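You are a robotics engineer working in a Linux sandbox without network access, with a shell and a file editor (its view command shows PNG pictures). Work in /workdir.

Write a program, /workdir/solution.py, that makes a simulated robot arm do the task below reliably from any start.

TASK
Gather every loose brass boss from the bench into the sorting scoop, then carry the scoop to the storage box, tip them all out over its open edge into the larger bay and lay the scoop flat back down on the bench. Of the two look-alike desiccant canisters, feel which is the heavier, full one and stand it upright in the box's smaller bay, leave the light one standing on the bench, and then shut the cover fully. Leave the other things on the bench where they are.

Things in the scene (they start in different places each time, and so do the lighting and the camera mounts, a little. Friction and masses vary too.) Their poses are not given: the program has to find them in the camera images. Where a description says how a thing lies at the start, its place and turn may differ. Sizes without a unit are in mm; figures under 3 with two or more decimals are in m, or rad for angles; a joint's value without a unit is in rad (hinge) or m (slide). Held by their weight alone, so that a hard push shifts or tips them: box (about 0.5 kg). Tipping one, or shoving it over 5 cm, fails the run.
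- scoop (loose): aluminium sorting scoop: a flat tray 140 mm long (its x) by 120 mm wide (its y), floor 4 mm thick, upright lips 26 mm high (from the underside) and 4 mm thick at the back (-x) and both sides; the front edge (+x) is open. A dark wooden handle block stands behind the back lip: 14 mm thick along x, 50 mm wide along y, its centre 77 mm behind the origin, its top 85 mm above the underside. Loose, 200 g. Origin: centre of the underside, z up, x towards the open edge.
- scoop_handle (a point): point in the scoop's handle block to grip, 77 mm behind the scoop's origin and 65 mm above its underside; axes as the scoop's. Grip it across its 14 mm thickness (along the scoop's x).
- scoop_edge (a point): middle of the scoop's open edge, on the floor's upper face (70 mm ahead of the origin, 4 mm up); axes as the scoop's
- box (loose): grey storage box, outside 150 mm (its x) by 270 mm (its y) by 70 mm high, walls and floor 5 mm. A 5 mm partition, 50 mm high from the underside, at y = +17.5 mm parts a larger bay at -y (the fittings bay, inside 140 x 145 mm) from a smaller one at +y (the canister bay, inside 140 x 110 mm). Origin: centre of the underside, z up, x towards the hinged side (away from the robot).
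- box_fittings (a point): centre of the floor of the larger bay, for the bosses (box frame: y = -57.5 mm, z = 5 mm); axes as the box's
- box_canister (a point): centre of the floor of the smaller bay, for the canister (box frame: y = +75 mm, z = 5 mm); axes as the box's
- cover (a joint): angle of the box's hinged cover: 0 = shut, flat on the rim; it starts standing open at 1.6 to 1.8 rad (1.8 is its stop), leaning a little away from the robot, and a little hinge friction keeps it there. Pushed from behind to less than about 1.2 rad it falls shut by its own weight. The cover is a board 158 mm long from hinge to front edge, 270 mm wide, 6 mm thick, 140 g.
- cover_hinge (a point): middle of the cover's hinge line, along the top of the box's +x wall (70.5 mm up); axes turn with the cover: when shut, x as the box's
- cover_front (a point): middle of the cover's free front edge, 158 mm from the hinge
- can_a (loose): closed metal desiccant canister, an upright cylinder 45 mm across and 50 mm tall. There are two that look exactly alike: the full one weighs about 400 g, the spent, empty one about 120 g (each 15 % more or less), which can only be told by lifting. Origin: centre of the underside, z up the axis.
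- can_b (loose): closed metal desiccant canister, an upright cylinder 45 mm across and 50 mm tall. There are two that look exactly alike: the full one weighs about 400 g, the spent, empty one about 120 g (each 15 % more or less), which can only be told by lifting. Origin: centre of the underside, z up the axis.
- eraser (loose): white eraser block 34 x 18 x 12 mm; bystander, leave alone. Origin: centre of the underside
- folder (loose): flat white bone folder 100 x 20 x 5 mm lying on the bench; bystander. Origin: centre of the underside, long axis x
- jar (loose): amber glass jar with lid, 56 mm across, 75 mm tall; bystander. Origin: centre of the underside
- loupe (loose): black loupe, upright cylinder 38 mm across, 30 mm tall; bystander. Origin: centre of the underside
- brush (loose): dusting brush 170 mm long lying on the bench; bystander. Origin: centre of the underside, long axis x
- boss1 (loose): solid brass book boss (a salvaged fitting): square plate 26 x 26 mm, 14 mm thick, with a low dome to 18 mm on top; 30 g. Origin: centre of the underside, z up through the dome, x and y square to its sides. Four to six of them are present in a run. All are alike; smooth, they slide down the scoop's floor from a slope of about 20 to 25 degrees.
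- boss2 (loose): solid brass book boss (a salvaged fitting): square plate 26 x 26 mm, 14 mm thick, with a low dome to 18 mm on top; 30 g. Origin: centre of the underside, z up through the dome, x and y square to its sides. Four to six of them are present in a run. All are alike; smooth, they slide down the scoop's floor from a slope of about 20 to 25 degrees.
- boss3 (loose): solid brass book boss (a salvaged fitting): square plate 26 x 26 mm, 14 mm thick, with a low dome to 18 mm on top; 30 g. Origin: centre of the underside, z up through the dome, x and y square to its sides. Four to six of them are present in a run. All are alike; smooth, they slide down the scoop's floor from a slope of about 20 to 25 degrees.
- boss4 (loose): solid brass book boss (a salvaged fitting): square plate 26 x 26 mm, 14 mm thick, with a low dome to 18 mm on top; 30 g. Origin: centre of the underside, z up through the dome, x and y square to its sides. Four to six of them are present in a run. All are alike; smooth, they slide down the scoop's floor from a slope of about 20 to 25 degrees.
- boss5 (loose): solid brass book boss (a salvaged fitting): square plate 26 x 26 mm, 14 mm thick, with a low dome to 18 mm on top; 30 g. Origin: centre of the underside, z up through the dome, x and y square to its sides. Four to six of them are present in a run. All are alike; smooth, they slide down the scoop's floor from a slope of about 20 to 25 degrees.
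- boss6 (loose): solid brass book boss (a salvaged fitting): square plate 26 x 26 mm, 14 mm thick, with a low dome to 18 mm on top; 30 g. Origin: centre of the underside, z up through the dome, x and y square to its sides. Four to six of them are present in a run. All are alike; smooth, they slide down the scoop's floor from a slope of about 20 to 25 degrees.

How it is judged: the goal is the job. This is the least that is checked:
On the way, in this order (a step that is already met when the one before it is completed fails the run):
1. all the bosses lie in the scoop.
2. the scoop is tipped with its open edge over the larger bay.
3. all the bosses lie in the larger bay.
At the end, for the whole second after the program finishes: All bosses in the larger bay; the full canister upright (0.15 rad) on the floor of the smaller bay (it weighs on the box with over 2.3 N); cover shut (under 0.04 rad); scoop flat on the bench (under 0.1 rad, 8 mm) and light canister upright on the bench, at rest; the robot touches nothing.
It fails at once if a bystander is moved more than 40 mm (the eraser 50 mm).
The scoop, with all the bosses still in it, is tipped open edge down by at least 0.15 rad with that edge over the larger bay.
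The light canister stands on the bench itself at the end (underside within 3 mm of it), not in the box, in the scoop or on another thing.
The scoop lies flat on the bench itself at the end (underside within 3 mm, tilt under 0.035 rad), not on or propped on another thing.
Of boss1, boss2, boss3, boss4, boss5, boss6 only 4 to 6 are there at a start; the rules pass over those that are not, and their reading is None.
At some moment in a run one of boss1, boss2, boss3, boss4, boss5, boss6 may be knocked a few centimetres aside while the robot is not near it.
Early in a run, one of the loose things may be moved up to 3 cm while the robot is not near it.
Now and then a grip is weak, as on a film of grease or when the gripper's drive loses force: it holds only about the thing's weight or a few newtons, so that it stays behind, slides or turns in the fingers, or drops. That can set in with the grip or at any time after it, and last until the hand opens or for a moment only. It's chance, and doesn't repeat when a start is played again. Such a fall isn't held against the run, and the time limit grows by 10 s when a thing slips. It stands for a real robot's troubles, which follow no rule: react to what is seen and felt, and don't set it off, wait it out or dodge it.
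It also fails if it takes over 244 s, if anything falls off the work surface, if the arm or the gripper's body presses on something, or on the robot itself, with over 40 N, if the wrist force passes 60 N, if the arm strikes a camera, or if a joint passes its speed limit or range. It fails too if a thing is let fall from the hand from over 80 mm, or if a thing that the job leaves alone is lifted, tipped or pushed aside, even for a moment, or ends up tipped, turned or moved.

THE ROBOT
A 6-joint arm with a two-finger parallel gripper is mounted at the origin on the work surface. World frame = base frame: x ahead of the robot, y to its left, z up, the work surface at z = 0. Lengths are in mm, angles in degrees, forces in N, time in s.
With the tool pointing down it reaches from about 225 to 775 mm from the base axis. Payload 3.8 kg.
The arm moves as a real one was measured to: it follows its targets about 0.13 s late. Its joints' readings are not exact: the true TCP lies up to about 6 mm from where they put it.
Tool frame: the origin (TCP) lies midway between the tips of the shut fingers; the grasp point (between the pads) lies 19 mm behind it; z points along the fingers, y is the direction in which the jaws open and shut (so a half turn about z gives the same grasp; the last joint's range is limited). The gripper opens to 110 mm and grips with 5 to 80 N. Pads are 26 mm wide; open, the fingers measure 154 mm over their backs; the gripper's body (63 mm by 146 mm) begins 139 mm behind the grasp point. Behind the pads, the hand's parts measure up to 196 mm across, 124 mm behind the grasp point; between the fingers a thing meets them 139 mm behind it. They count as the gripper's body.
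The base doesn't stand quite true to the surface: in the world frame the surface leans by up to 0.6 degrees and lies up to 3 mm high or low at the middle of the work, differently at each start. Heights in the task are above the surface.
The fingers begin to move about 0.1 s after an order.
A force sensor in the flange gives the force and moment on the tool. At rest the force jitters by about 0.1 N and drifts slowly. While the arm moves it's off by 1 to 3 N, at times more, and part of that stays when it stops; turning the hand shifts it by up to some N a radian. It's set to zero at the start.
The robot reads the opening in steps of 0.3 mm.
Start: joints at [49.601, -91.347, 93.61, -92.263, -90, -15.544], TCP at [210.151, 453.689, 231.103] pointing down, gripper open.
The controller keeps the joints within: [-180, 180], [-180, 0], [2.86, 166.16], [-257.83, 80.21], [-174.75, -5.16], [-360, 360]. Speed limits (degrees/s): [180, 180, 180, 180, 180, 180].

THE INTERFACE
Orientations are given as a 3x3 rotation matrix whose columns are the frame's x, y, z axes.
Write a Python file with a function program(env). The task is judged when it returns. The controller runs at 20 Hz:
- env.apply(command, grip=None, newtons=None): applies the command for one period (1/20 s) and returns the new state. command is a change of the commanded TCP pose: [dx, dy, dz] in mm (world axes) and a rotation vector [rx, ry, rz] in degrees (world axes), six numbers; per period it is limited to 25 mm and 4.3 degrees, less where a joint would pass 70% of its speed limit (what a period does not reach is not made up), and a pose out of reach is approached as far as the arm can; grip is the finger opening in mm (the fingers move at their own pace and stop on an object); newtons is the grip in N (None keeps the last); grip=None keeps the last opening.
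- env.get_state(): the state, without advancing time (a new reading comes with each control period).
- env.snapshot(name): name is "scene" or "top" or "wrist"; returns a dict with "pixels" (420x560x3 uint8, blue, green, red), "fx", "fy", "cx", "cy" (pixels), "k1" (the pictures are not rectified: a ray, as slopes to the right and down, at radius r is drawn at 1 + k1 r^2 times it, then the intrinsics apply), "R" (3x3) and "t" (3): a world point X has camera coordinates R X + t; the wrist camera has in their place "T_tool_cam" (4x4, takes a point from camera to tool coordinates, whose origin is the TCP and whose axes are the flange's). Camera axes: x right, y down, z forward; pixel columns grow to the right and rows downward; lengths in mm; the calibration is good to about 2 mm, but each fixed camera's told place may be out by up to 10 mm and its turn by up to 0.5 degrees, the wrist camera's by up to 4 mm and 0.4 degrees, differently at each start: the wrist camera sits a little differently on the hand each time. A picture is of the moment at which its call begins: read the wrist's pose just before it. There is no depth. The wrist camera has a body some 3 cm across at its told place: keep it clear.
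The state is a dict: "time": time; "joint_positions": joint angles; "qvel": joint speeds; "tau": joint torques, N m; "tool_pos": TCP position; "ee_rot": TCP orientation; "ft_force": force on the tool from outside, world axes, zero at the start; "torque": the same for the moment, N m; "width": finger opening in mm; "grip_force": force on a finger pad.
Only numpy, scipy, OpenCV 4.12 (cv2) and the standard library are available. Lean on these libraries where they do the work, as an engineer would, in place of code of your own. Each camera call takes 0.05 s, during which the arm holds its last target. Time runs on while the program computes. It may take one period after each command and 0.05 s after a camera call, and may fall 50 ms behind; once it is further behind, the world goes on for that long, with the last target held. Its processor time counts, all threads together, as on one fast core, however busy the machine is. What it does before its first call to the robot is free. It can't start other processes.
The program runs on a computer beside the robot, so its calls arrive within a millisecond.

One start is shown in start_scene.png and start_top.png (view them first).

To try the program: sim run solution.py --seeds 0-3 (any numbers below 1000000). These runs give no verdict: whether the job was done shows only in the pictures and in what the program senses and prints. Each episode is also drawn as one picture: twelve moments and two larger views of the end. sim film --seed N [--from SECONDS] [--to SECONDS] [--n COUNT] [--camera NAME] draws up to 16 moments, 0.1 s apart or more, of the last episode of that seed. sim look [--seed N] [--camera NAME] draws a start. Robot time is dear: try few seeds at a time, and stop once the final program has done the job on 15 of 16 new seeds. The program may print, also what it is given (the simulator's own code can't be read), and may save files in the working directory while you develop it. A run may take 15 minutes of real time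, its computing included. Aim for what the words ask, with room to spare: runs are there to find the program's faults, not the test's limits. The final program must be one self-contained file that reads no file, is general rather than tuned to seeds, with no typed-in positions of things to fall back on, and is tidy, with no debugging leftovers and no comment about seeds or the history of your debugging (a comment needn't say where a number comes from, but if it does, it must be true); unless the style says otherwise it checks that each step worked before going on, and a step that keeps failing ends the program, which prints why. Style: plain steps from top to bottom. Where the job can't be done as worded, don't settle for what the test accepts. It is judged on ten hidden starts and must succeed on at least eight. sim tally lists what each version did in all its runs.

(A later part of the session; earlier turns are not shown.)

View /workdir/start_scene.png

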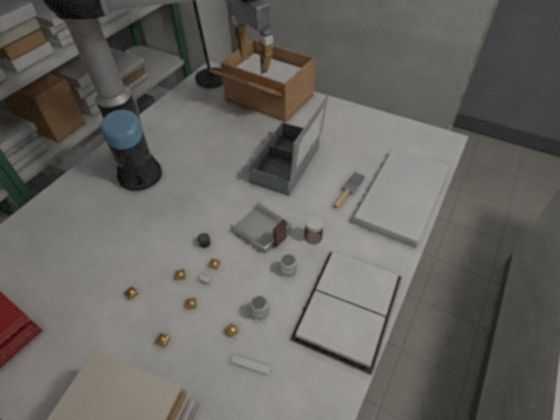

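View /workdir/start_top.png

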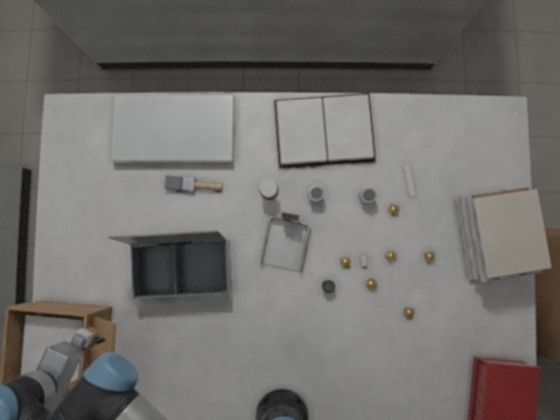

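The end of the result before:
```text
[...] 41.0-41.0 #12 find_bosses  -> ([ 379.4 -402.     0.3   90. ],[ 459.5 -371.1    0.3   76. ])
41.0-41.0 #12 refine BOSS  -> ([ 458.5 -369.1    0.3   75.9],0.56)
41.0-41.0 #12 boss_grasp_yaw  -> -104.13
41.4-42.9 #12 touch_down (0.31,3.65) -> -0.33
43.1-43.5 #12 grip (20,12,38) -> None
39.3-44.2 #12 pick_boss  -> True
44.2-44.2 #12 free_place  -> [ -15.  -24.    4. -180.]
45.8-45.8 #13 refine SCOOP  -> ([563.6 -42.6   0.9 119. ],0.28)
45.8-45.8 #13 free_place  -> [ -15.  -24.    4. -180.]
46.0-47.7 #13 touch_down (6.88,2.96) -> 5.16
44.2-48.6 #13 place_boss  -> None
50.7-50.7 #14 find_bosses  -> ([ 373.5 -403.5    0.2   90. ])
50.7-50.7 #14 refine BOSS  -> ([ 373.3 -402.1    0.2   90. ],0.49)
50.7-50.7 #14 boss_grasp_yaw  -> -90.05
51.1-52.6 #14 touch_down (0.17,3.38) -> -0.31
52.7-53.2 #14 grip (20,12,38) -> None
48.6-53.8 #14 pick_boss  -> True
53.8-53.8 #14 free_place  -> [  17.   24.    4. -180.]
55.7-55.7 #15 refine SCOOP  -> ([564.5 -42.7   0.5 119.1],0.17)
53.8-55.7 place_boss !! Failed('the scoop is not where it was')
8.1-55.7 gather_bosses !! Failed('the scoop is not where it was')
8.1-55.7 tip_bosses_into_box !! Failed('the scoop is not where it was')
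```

```bash
cd /workdir; cat > sh.py <<'E'
import pickle,sys,show,cv2
L=pickle.load(open(f'd/run{sys.argv[1]}.pkl','rb'))
ims=[]
for i in map(int,sys.argv[2:]):
    im=L['shots'][i][0]['pixels'].copy(); cv2.putText(im,'#%d t=%.1f'%(i,L['shots'][i][1]['time']),(5,410),0,.6,(0,255,255),1); ims.append(im)
show.sheet(ims,'m.png')
E
python3 sh.py 0 6 7 9 11 13 15; python3 -c "
import pickle,numpy as np
np.set_printoptions(precision=1,suppress=True)
L=pickle.load(open('d/run0.pkl','rb'))
for k,s in L['states']:
    if 15.6<s['time']<16.8 or 19.5<s['time']<20.3 or 27.6<s['time']<28.2: print('%.2f'%s['time'],k,s['tool_pos'],s['ft_force'],round(s['width'],1),round(s['grip_force'],1))"
```

View /workdir/m.png

```text
15.64 {} [ 523.2 -206.7    2.9] [-4.5 -0.9 -0.1] 39.9 0.0
15.69 {} [ 523.2 -206.7    2.4] [-4.7 -0.7 -0.2] 39.9 0.0
15.74 {} [ 523.2 -206.7    1.8] [-4.4 -0.5  0.2] 39.9 0.0
15.79 {} [ 523.2 -206.7    1.3] [-4.7 -0.2  1.1] 39.9 0.8
15.84 {} [ 523.3 -206.8    0.9] [-6.6  0.7  6.6] 39.9 3.4
15.89 {} [ 523.4 -206.9    0.6] [-8.1  1.5 11.2] 39.9 5.8
15.94 {} [ 523.3 -206.8    0.8] [-7.6  1.6  7.9] 39.9 4.0
15.99 {} [ 523.2 -206.8    1.2] [-6.4  0.4  2.6] 39.9 1.3
16.04 {} [ 523.2 -206.7    1.7] [-5.  -0.7 -0.1] 39.9 0.0
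16.09 {'grip': 0, 'newtons': 20} [ 523.2 -206.7    2.3] [-5.1 -0.2  0.1] 39.9 0.0
16.14 {} [ 523.2 -206.7    2.7] [-5.1 -0.3 -0. ] 39.9 0.0
16.19 {} [ 523.2 -206.7    3. ] [-4.8 -0.3 -0.3] 30.9 0.0
16.24 {} [ 523.2 -206.7    3. ] [-5.3 -0.5 -0.3] 24.0 20.0
16.29 {} [ 523.2 -206.7    3.1] [-5.3 -0.4 -0.4] 24.0 20.0
16.34 {} [ 523.1 -206.7    3.1] [-5.2 -0.5 -0.6] 24.0 20.0
16.39 {} [ 523.2 -206.7    3.1] [-5.3 -0.4 -0.3] 24.0 20.0
16.44 {} [ 523.1 -206.7    3.1] [-5.4 -0.5 -0.5] 24.0 20.0
16.49 {} [ 523.1 -206.7    3.1] [-5.3 -0.5 -0.4] 24.0 20.0
16.54 {} [ 523.1 -206.7    3.1] [-5.3 -0.4 -0.7] 24.0 20.0
16.59 {} [ 523.1 -206.6    3.6] [-5.4 -0.5 -1.5] 24.0 20.0
16.64 {} [ 522.9 -206.6    5.4] [-5.5  0.  -1.9] 24.0 20.0
16.69 {} [ 522.9 -206.5    9.2] [-6.1 -0.1 -2.3] 24.0 20.0
16.74 {} [ 522.8 -206.5   15.3] [-5.2 -0.2 -2.1] 24.0 20.0
16.79 {} [ 522.9 -206.6   23.6] [-5.1 -0.7 -2.4] 24.0 20.0
19.54 {} [565.3 -95.3   8.8] [-6.4 -1.6  0. ] 23.4 20.0
19.59 {} [565.3 -95.3   8.3] [-6.4 -1.2 -0.2] 23.4 20.0
19.64 {} [565.3 -95.3   7.7] [-6.5 -0.9  0.2] 23.4 20.0
19.69 {} [565.4 -95.4   7.3] [-7.2 -1.7  2.7] 23.7 20.0
19.74 {} [565.4 -95.4   6.8] [-7.5 -1.8  2.7] 23.7 20.0
19.79 {} [565.4 -95.4   6.2] [-7.5 -1.8  2.6] 23.7 20.0
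19.84 {} [565.4 -95.5   5.7] [-7.5 -1.7  3.6] 23.7 20.7
19.89 {} [565.5 -95.5   5.3] [-7.8 -1.6  6.1] 23.7 21.8
19.94 {} [565.7 -95.5   4.9] [-7.8 -1.6  7.6] 23.7 22.8
19.99 {'grip': 28.712000000000003, 'newtons': 20} [565.6 -95.5   5.1] [-6.7 -1.6  4.7] 23.7 22.4
20.04 {} [565.6 -95.5   5.4] [-6.9 -1.5  3.3] 23.7 21.5
20.09 {} [565.6 -95.4   5.5] [-6.3 -1.2  2.5] 26.8 1.1
20.14 {} [565.6 -95.4   5.6] [-6.5 -1.5  2.2] 28.1 0.9
20.19 {} [565.5 -95.4   5.7] [-6.1 -1.5  1.8] 28.4 0.9
20.24 {} [565.4 -95.4   6.1] [-6.6 -1.6 -0.5] 28.7 0.1
20.29 {} [565.1 -95.3   7.8] [-6.7 -1.7 -1.5] 28.7 0.0
27.64 {} [607.4 -71.5   9.2] [-6.9 -1.5  0.2] 23.7 20.0
27.69 {} [607.4 -71.6   8.9] [-6.7 -1.5 -0.1] 23.7 20.0
27.74 {} [607.4 -71.5   8.4] [-6.9 -1.8 -0.1] 23.7 20.0
27.79 {} [607.4 -71.5   7.9] [-7.  -1.6 -0. ] 23.7 20.0
27.84 {} [607.4 -71.5   7.3] [-7.1 -1.6  0. ] 23.7 20.0
27.89 {} [607.5 -71.6   7. ] [-9.7 -0.8  8.5] 23.7 20.0
27.94 {} [607.6 -71.6   6.8] [-11.2  -0.7  11.7] 23.7 20.0
27.99 {'grip': 28.712000000000003, 'newtons': 20} [607.6 -71.6   7. ] [-9.2 -1.   5.5] 23.7 20.0
28.04 {} [607.6 -71.6   7.1] [-7.2 -1.6  1.4] 23.7 20.0
28.09 {} [607.6 -71.6   7.2] [-7.  -1.5  0.1] 26.8 0.0
28.14 {} [607.5 -71.6   7.2] [-7.1 -1.4  0.1] 28.1 0.0
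28.19 {} [607.5 -71.5   7.2] [-7.3 -1.6  0.1] 28.4 0.0
```

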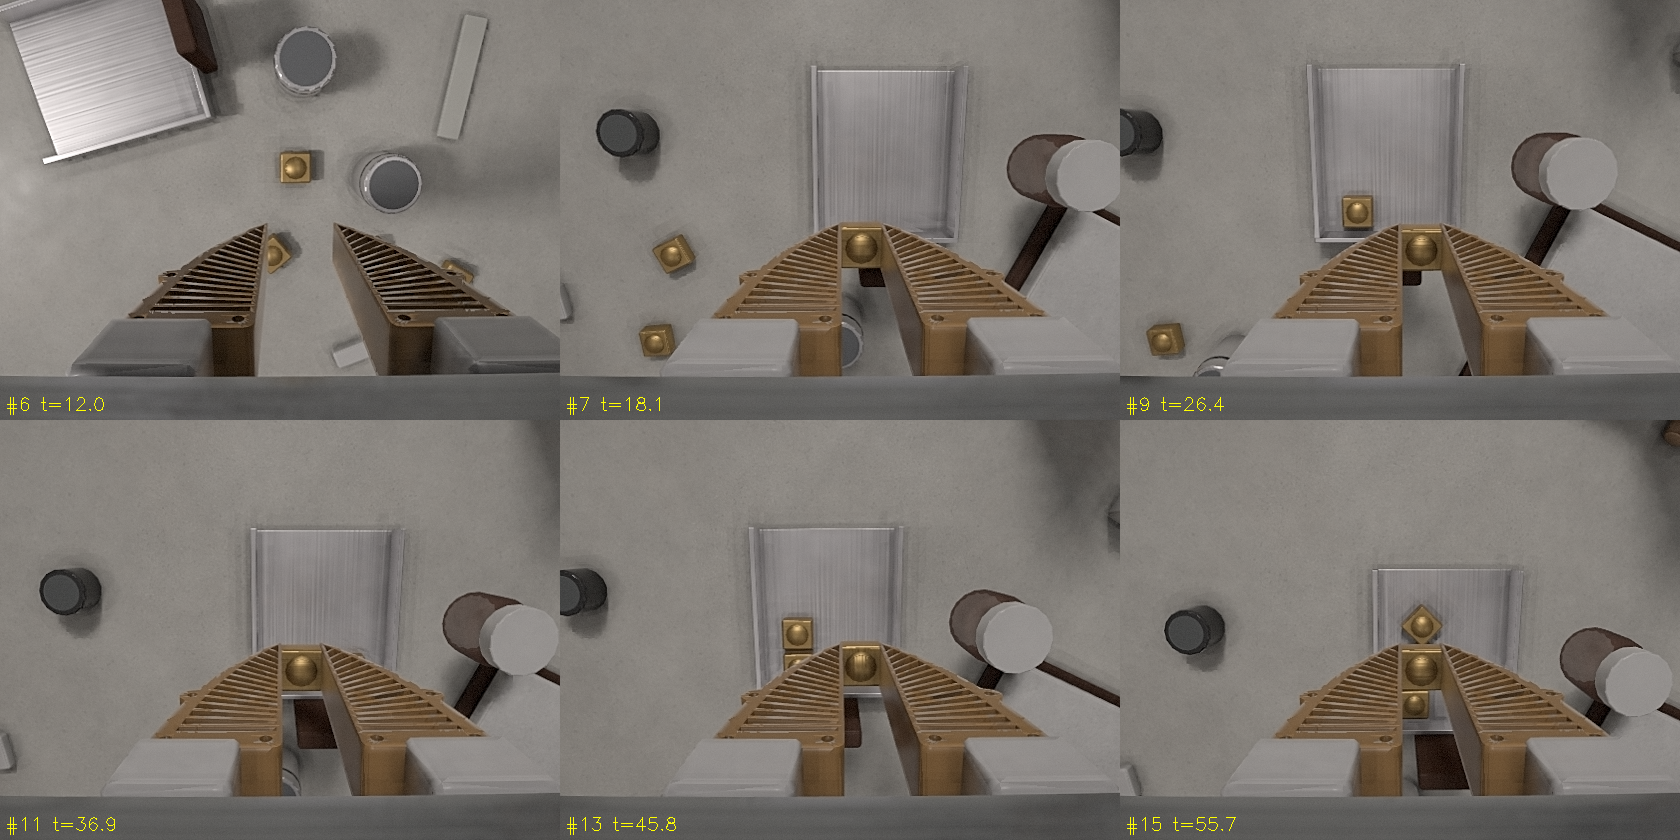

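```bash
cd /workdir; sim film --seed 0 --from 45 --to 55 --n 12 --camera top; python3 -c "
import pickle,numpy as np
np.set_printoptions(precision=1,suppress=True)
L=pickle.load(open('d/run0.pkl','rb'))
for k,s in L['states']:
    if 47.2<s['time']<48.2: print('%.2f'%s['time'],k,s['tool_pos'],s['ft_force'],round(s['width'],1),round(s['grip_force'],1))
F=np.array([s['ft_force'] for k,s in L['states']]);T=np.array([s['time'] for k,s in L['states']])
print([(round(t,2),round(f,1)) for t,f in zip(T,F[:,2]) if f>12])"; ls -t pics | head -1
```

```text
picture: /workdir/pics/part_0_0.png
47.24 {} [592.9 -44.5   9.6] [-13.3  -1.2  24.9] 23.4 20.0
47.29 {} [592.9 -44.6   9.1] [-13.2  -1.8  24.8] 23.4 20.0
47.34 {} [593.  -44.6   8.6] [-13.2  -2.1  25.2] 23.4 20.0
47.39 {} [593.  -44.7   8. ] [-13.1  -2.3  25.7] 23.4 20.0
47.44 {} [593.  -44.7   7.5] [-12.6  -2.5  24.9] 23.7 20.0
47.49 {} [593.  -44.7   7. ] [-12.6  -3.2  24.2] 23.7 20.0
47.54 {} [593.  -44.8   6.4] [-12.6  -3.   25. ] 23.7 20.0
47.59 {} [593.1 -44.8   5.9] [-12.5  -3.2  24.9] 23.7 20.5
47.64 {} [593.1 -44.8   5.4] [-13.4  -3.   28.2] 23.7 21.7
47.69 {} [593.1 -44.8   5. ] [-14.7  -3.   30.5] 23.7 22.9
47.74 {} [593.1 -44.9   4.6] [-15.1  -3.   31.7] 23.7 23.8
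47.79 {'grip': 28.712000000000003, 'newtons': 20} [593.  -44.8   5.1] [-9.1 -4.2 15.3] 23.7 22.7
47.84 {} [592.9 -44.7   5.5] [-5.4 -3.   6.7] 23.7 21.9
47.89 {} [592.6 -44.4   5.6] [-5.4 -1.9  3.6] 26.8 1.8
47.94 {} [592.4 -44.3   5.5] [-5.6 -2.2  3.9] 28.1 1.9
47.99 {} [592.3 -44.2   5.6] [-5.4 -2.1  3.4] 28.4 1.8
48.04 {} [592.2 -44.2   6. ] [-5.4 -2.2  1.2] 28.7 0.8
48.09 {} [591.8 -44.1   7.6] [-6.8 -1.9 -2.1] 28.7 0.0
48.14 {} [591.6 -44.   11.2] [-7.1 -1.7 -1.9] 28.7 0.0
48.19 {} [591.6 -44.   17.2] [-6.5 -1.9 -2. ] 28.7 0.0
[(np.float64(46.79), np.float64(22.9)), (np.float64(46.84), np.float64(24.1)), (np.float64(46.89), np.float64(25.1)), (np.float64(46.94), np.float64(25.4)), (np.float64(46.99), np.float64(25.7)), (np.float64(47.04), np.float64(25.2)), (np.float64(47.09), np.float64(24.6)), (np.float64(47.14), np.float64(26.2)), (np.float64(47.19), np.float64(25.2)), (np.float64(47.24), np.float64(24.9)), (np.float64(47.29), np.float64(24.8)), (np.float64(47.34), np.float64(25.2)), (np.float64(47.39), np.float64(25.7)), (np.float64(47.44), np.float64(24.9)), (np.float64(47.49), np.float64(24.2)), (np.float64(47.54), np.float64(25.0)), (np.float64(47.59), np.float64(24.9)), (np.float64(47.64), np.float64(28.2)), (np.float64(47.69), np.float64(30.5)), (np.float64(47.74), np.float64(31.7)), (np.float64(47.79), np.float64(15.3))]
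part_0_0.png
```

View /workdir/pics/part_0_0.png

```bash
cd /workdir; sim film --seed 0 --from 45.9 --to 49 --n 12 --camera wrist
```

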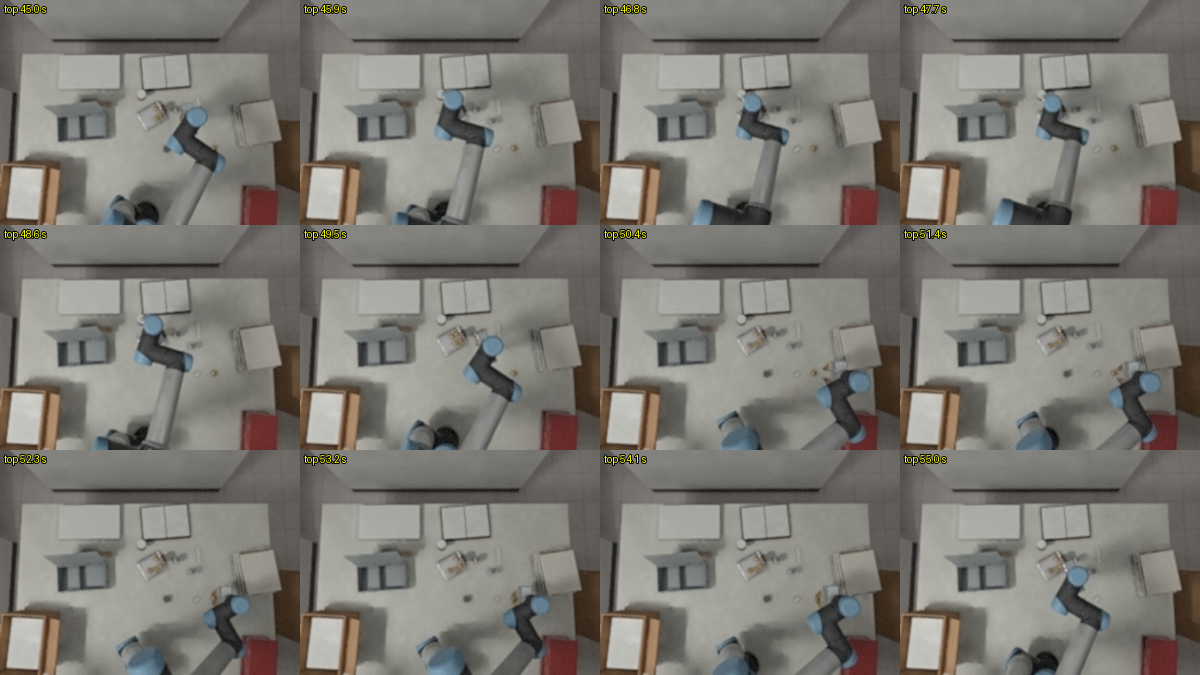

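```text
picture: /workdir/pics/part_1_0.png
```

View /workdir/pics/part_1_0.png

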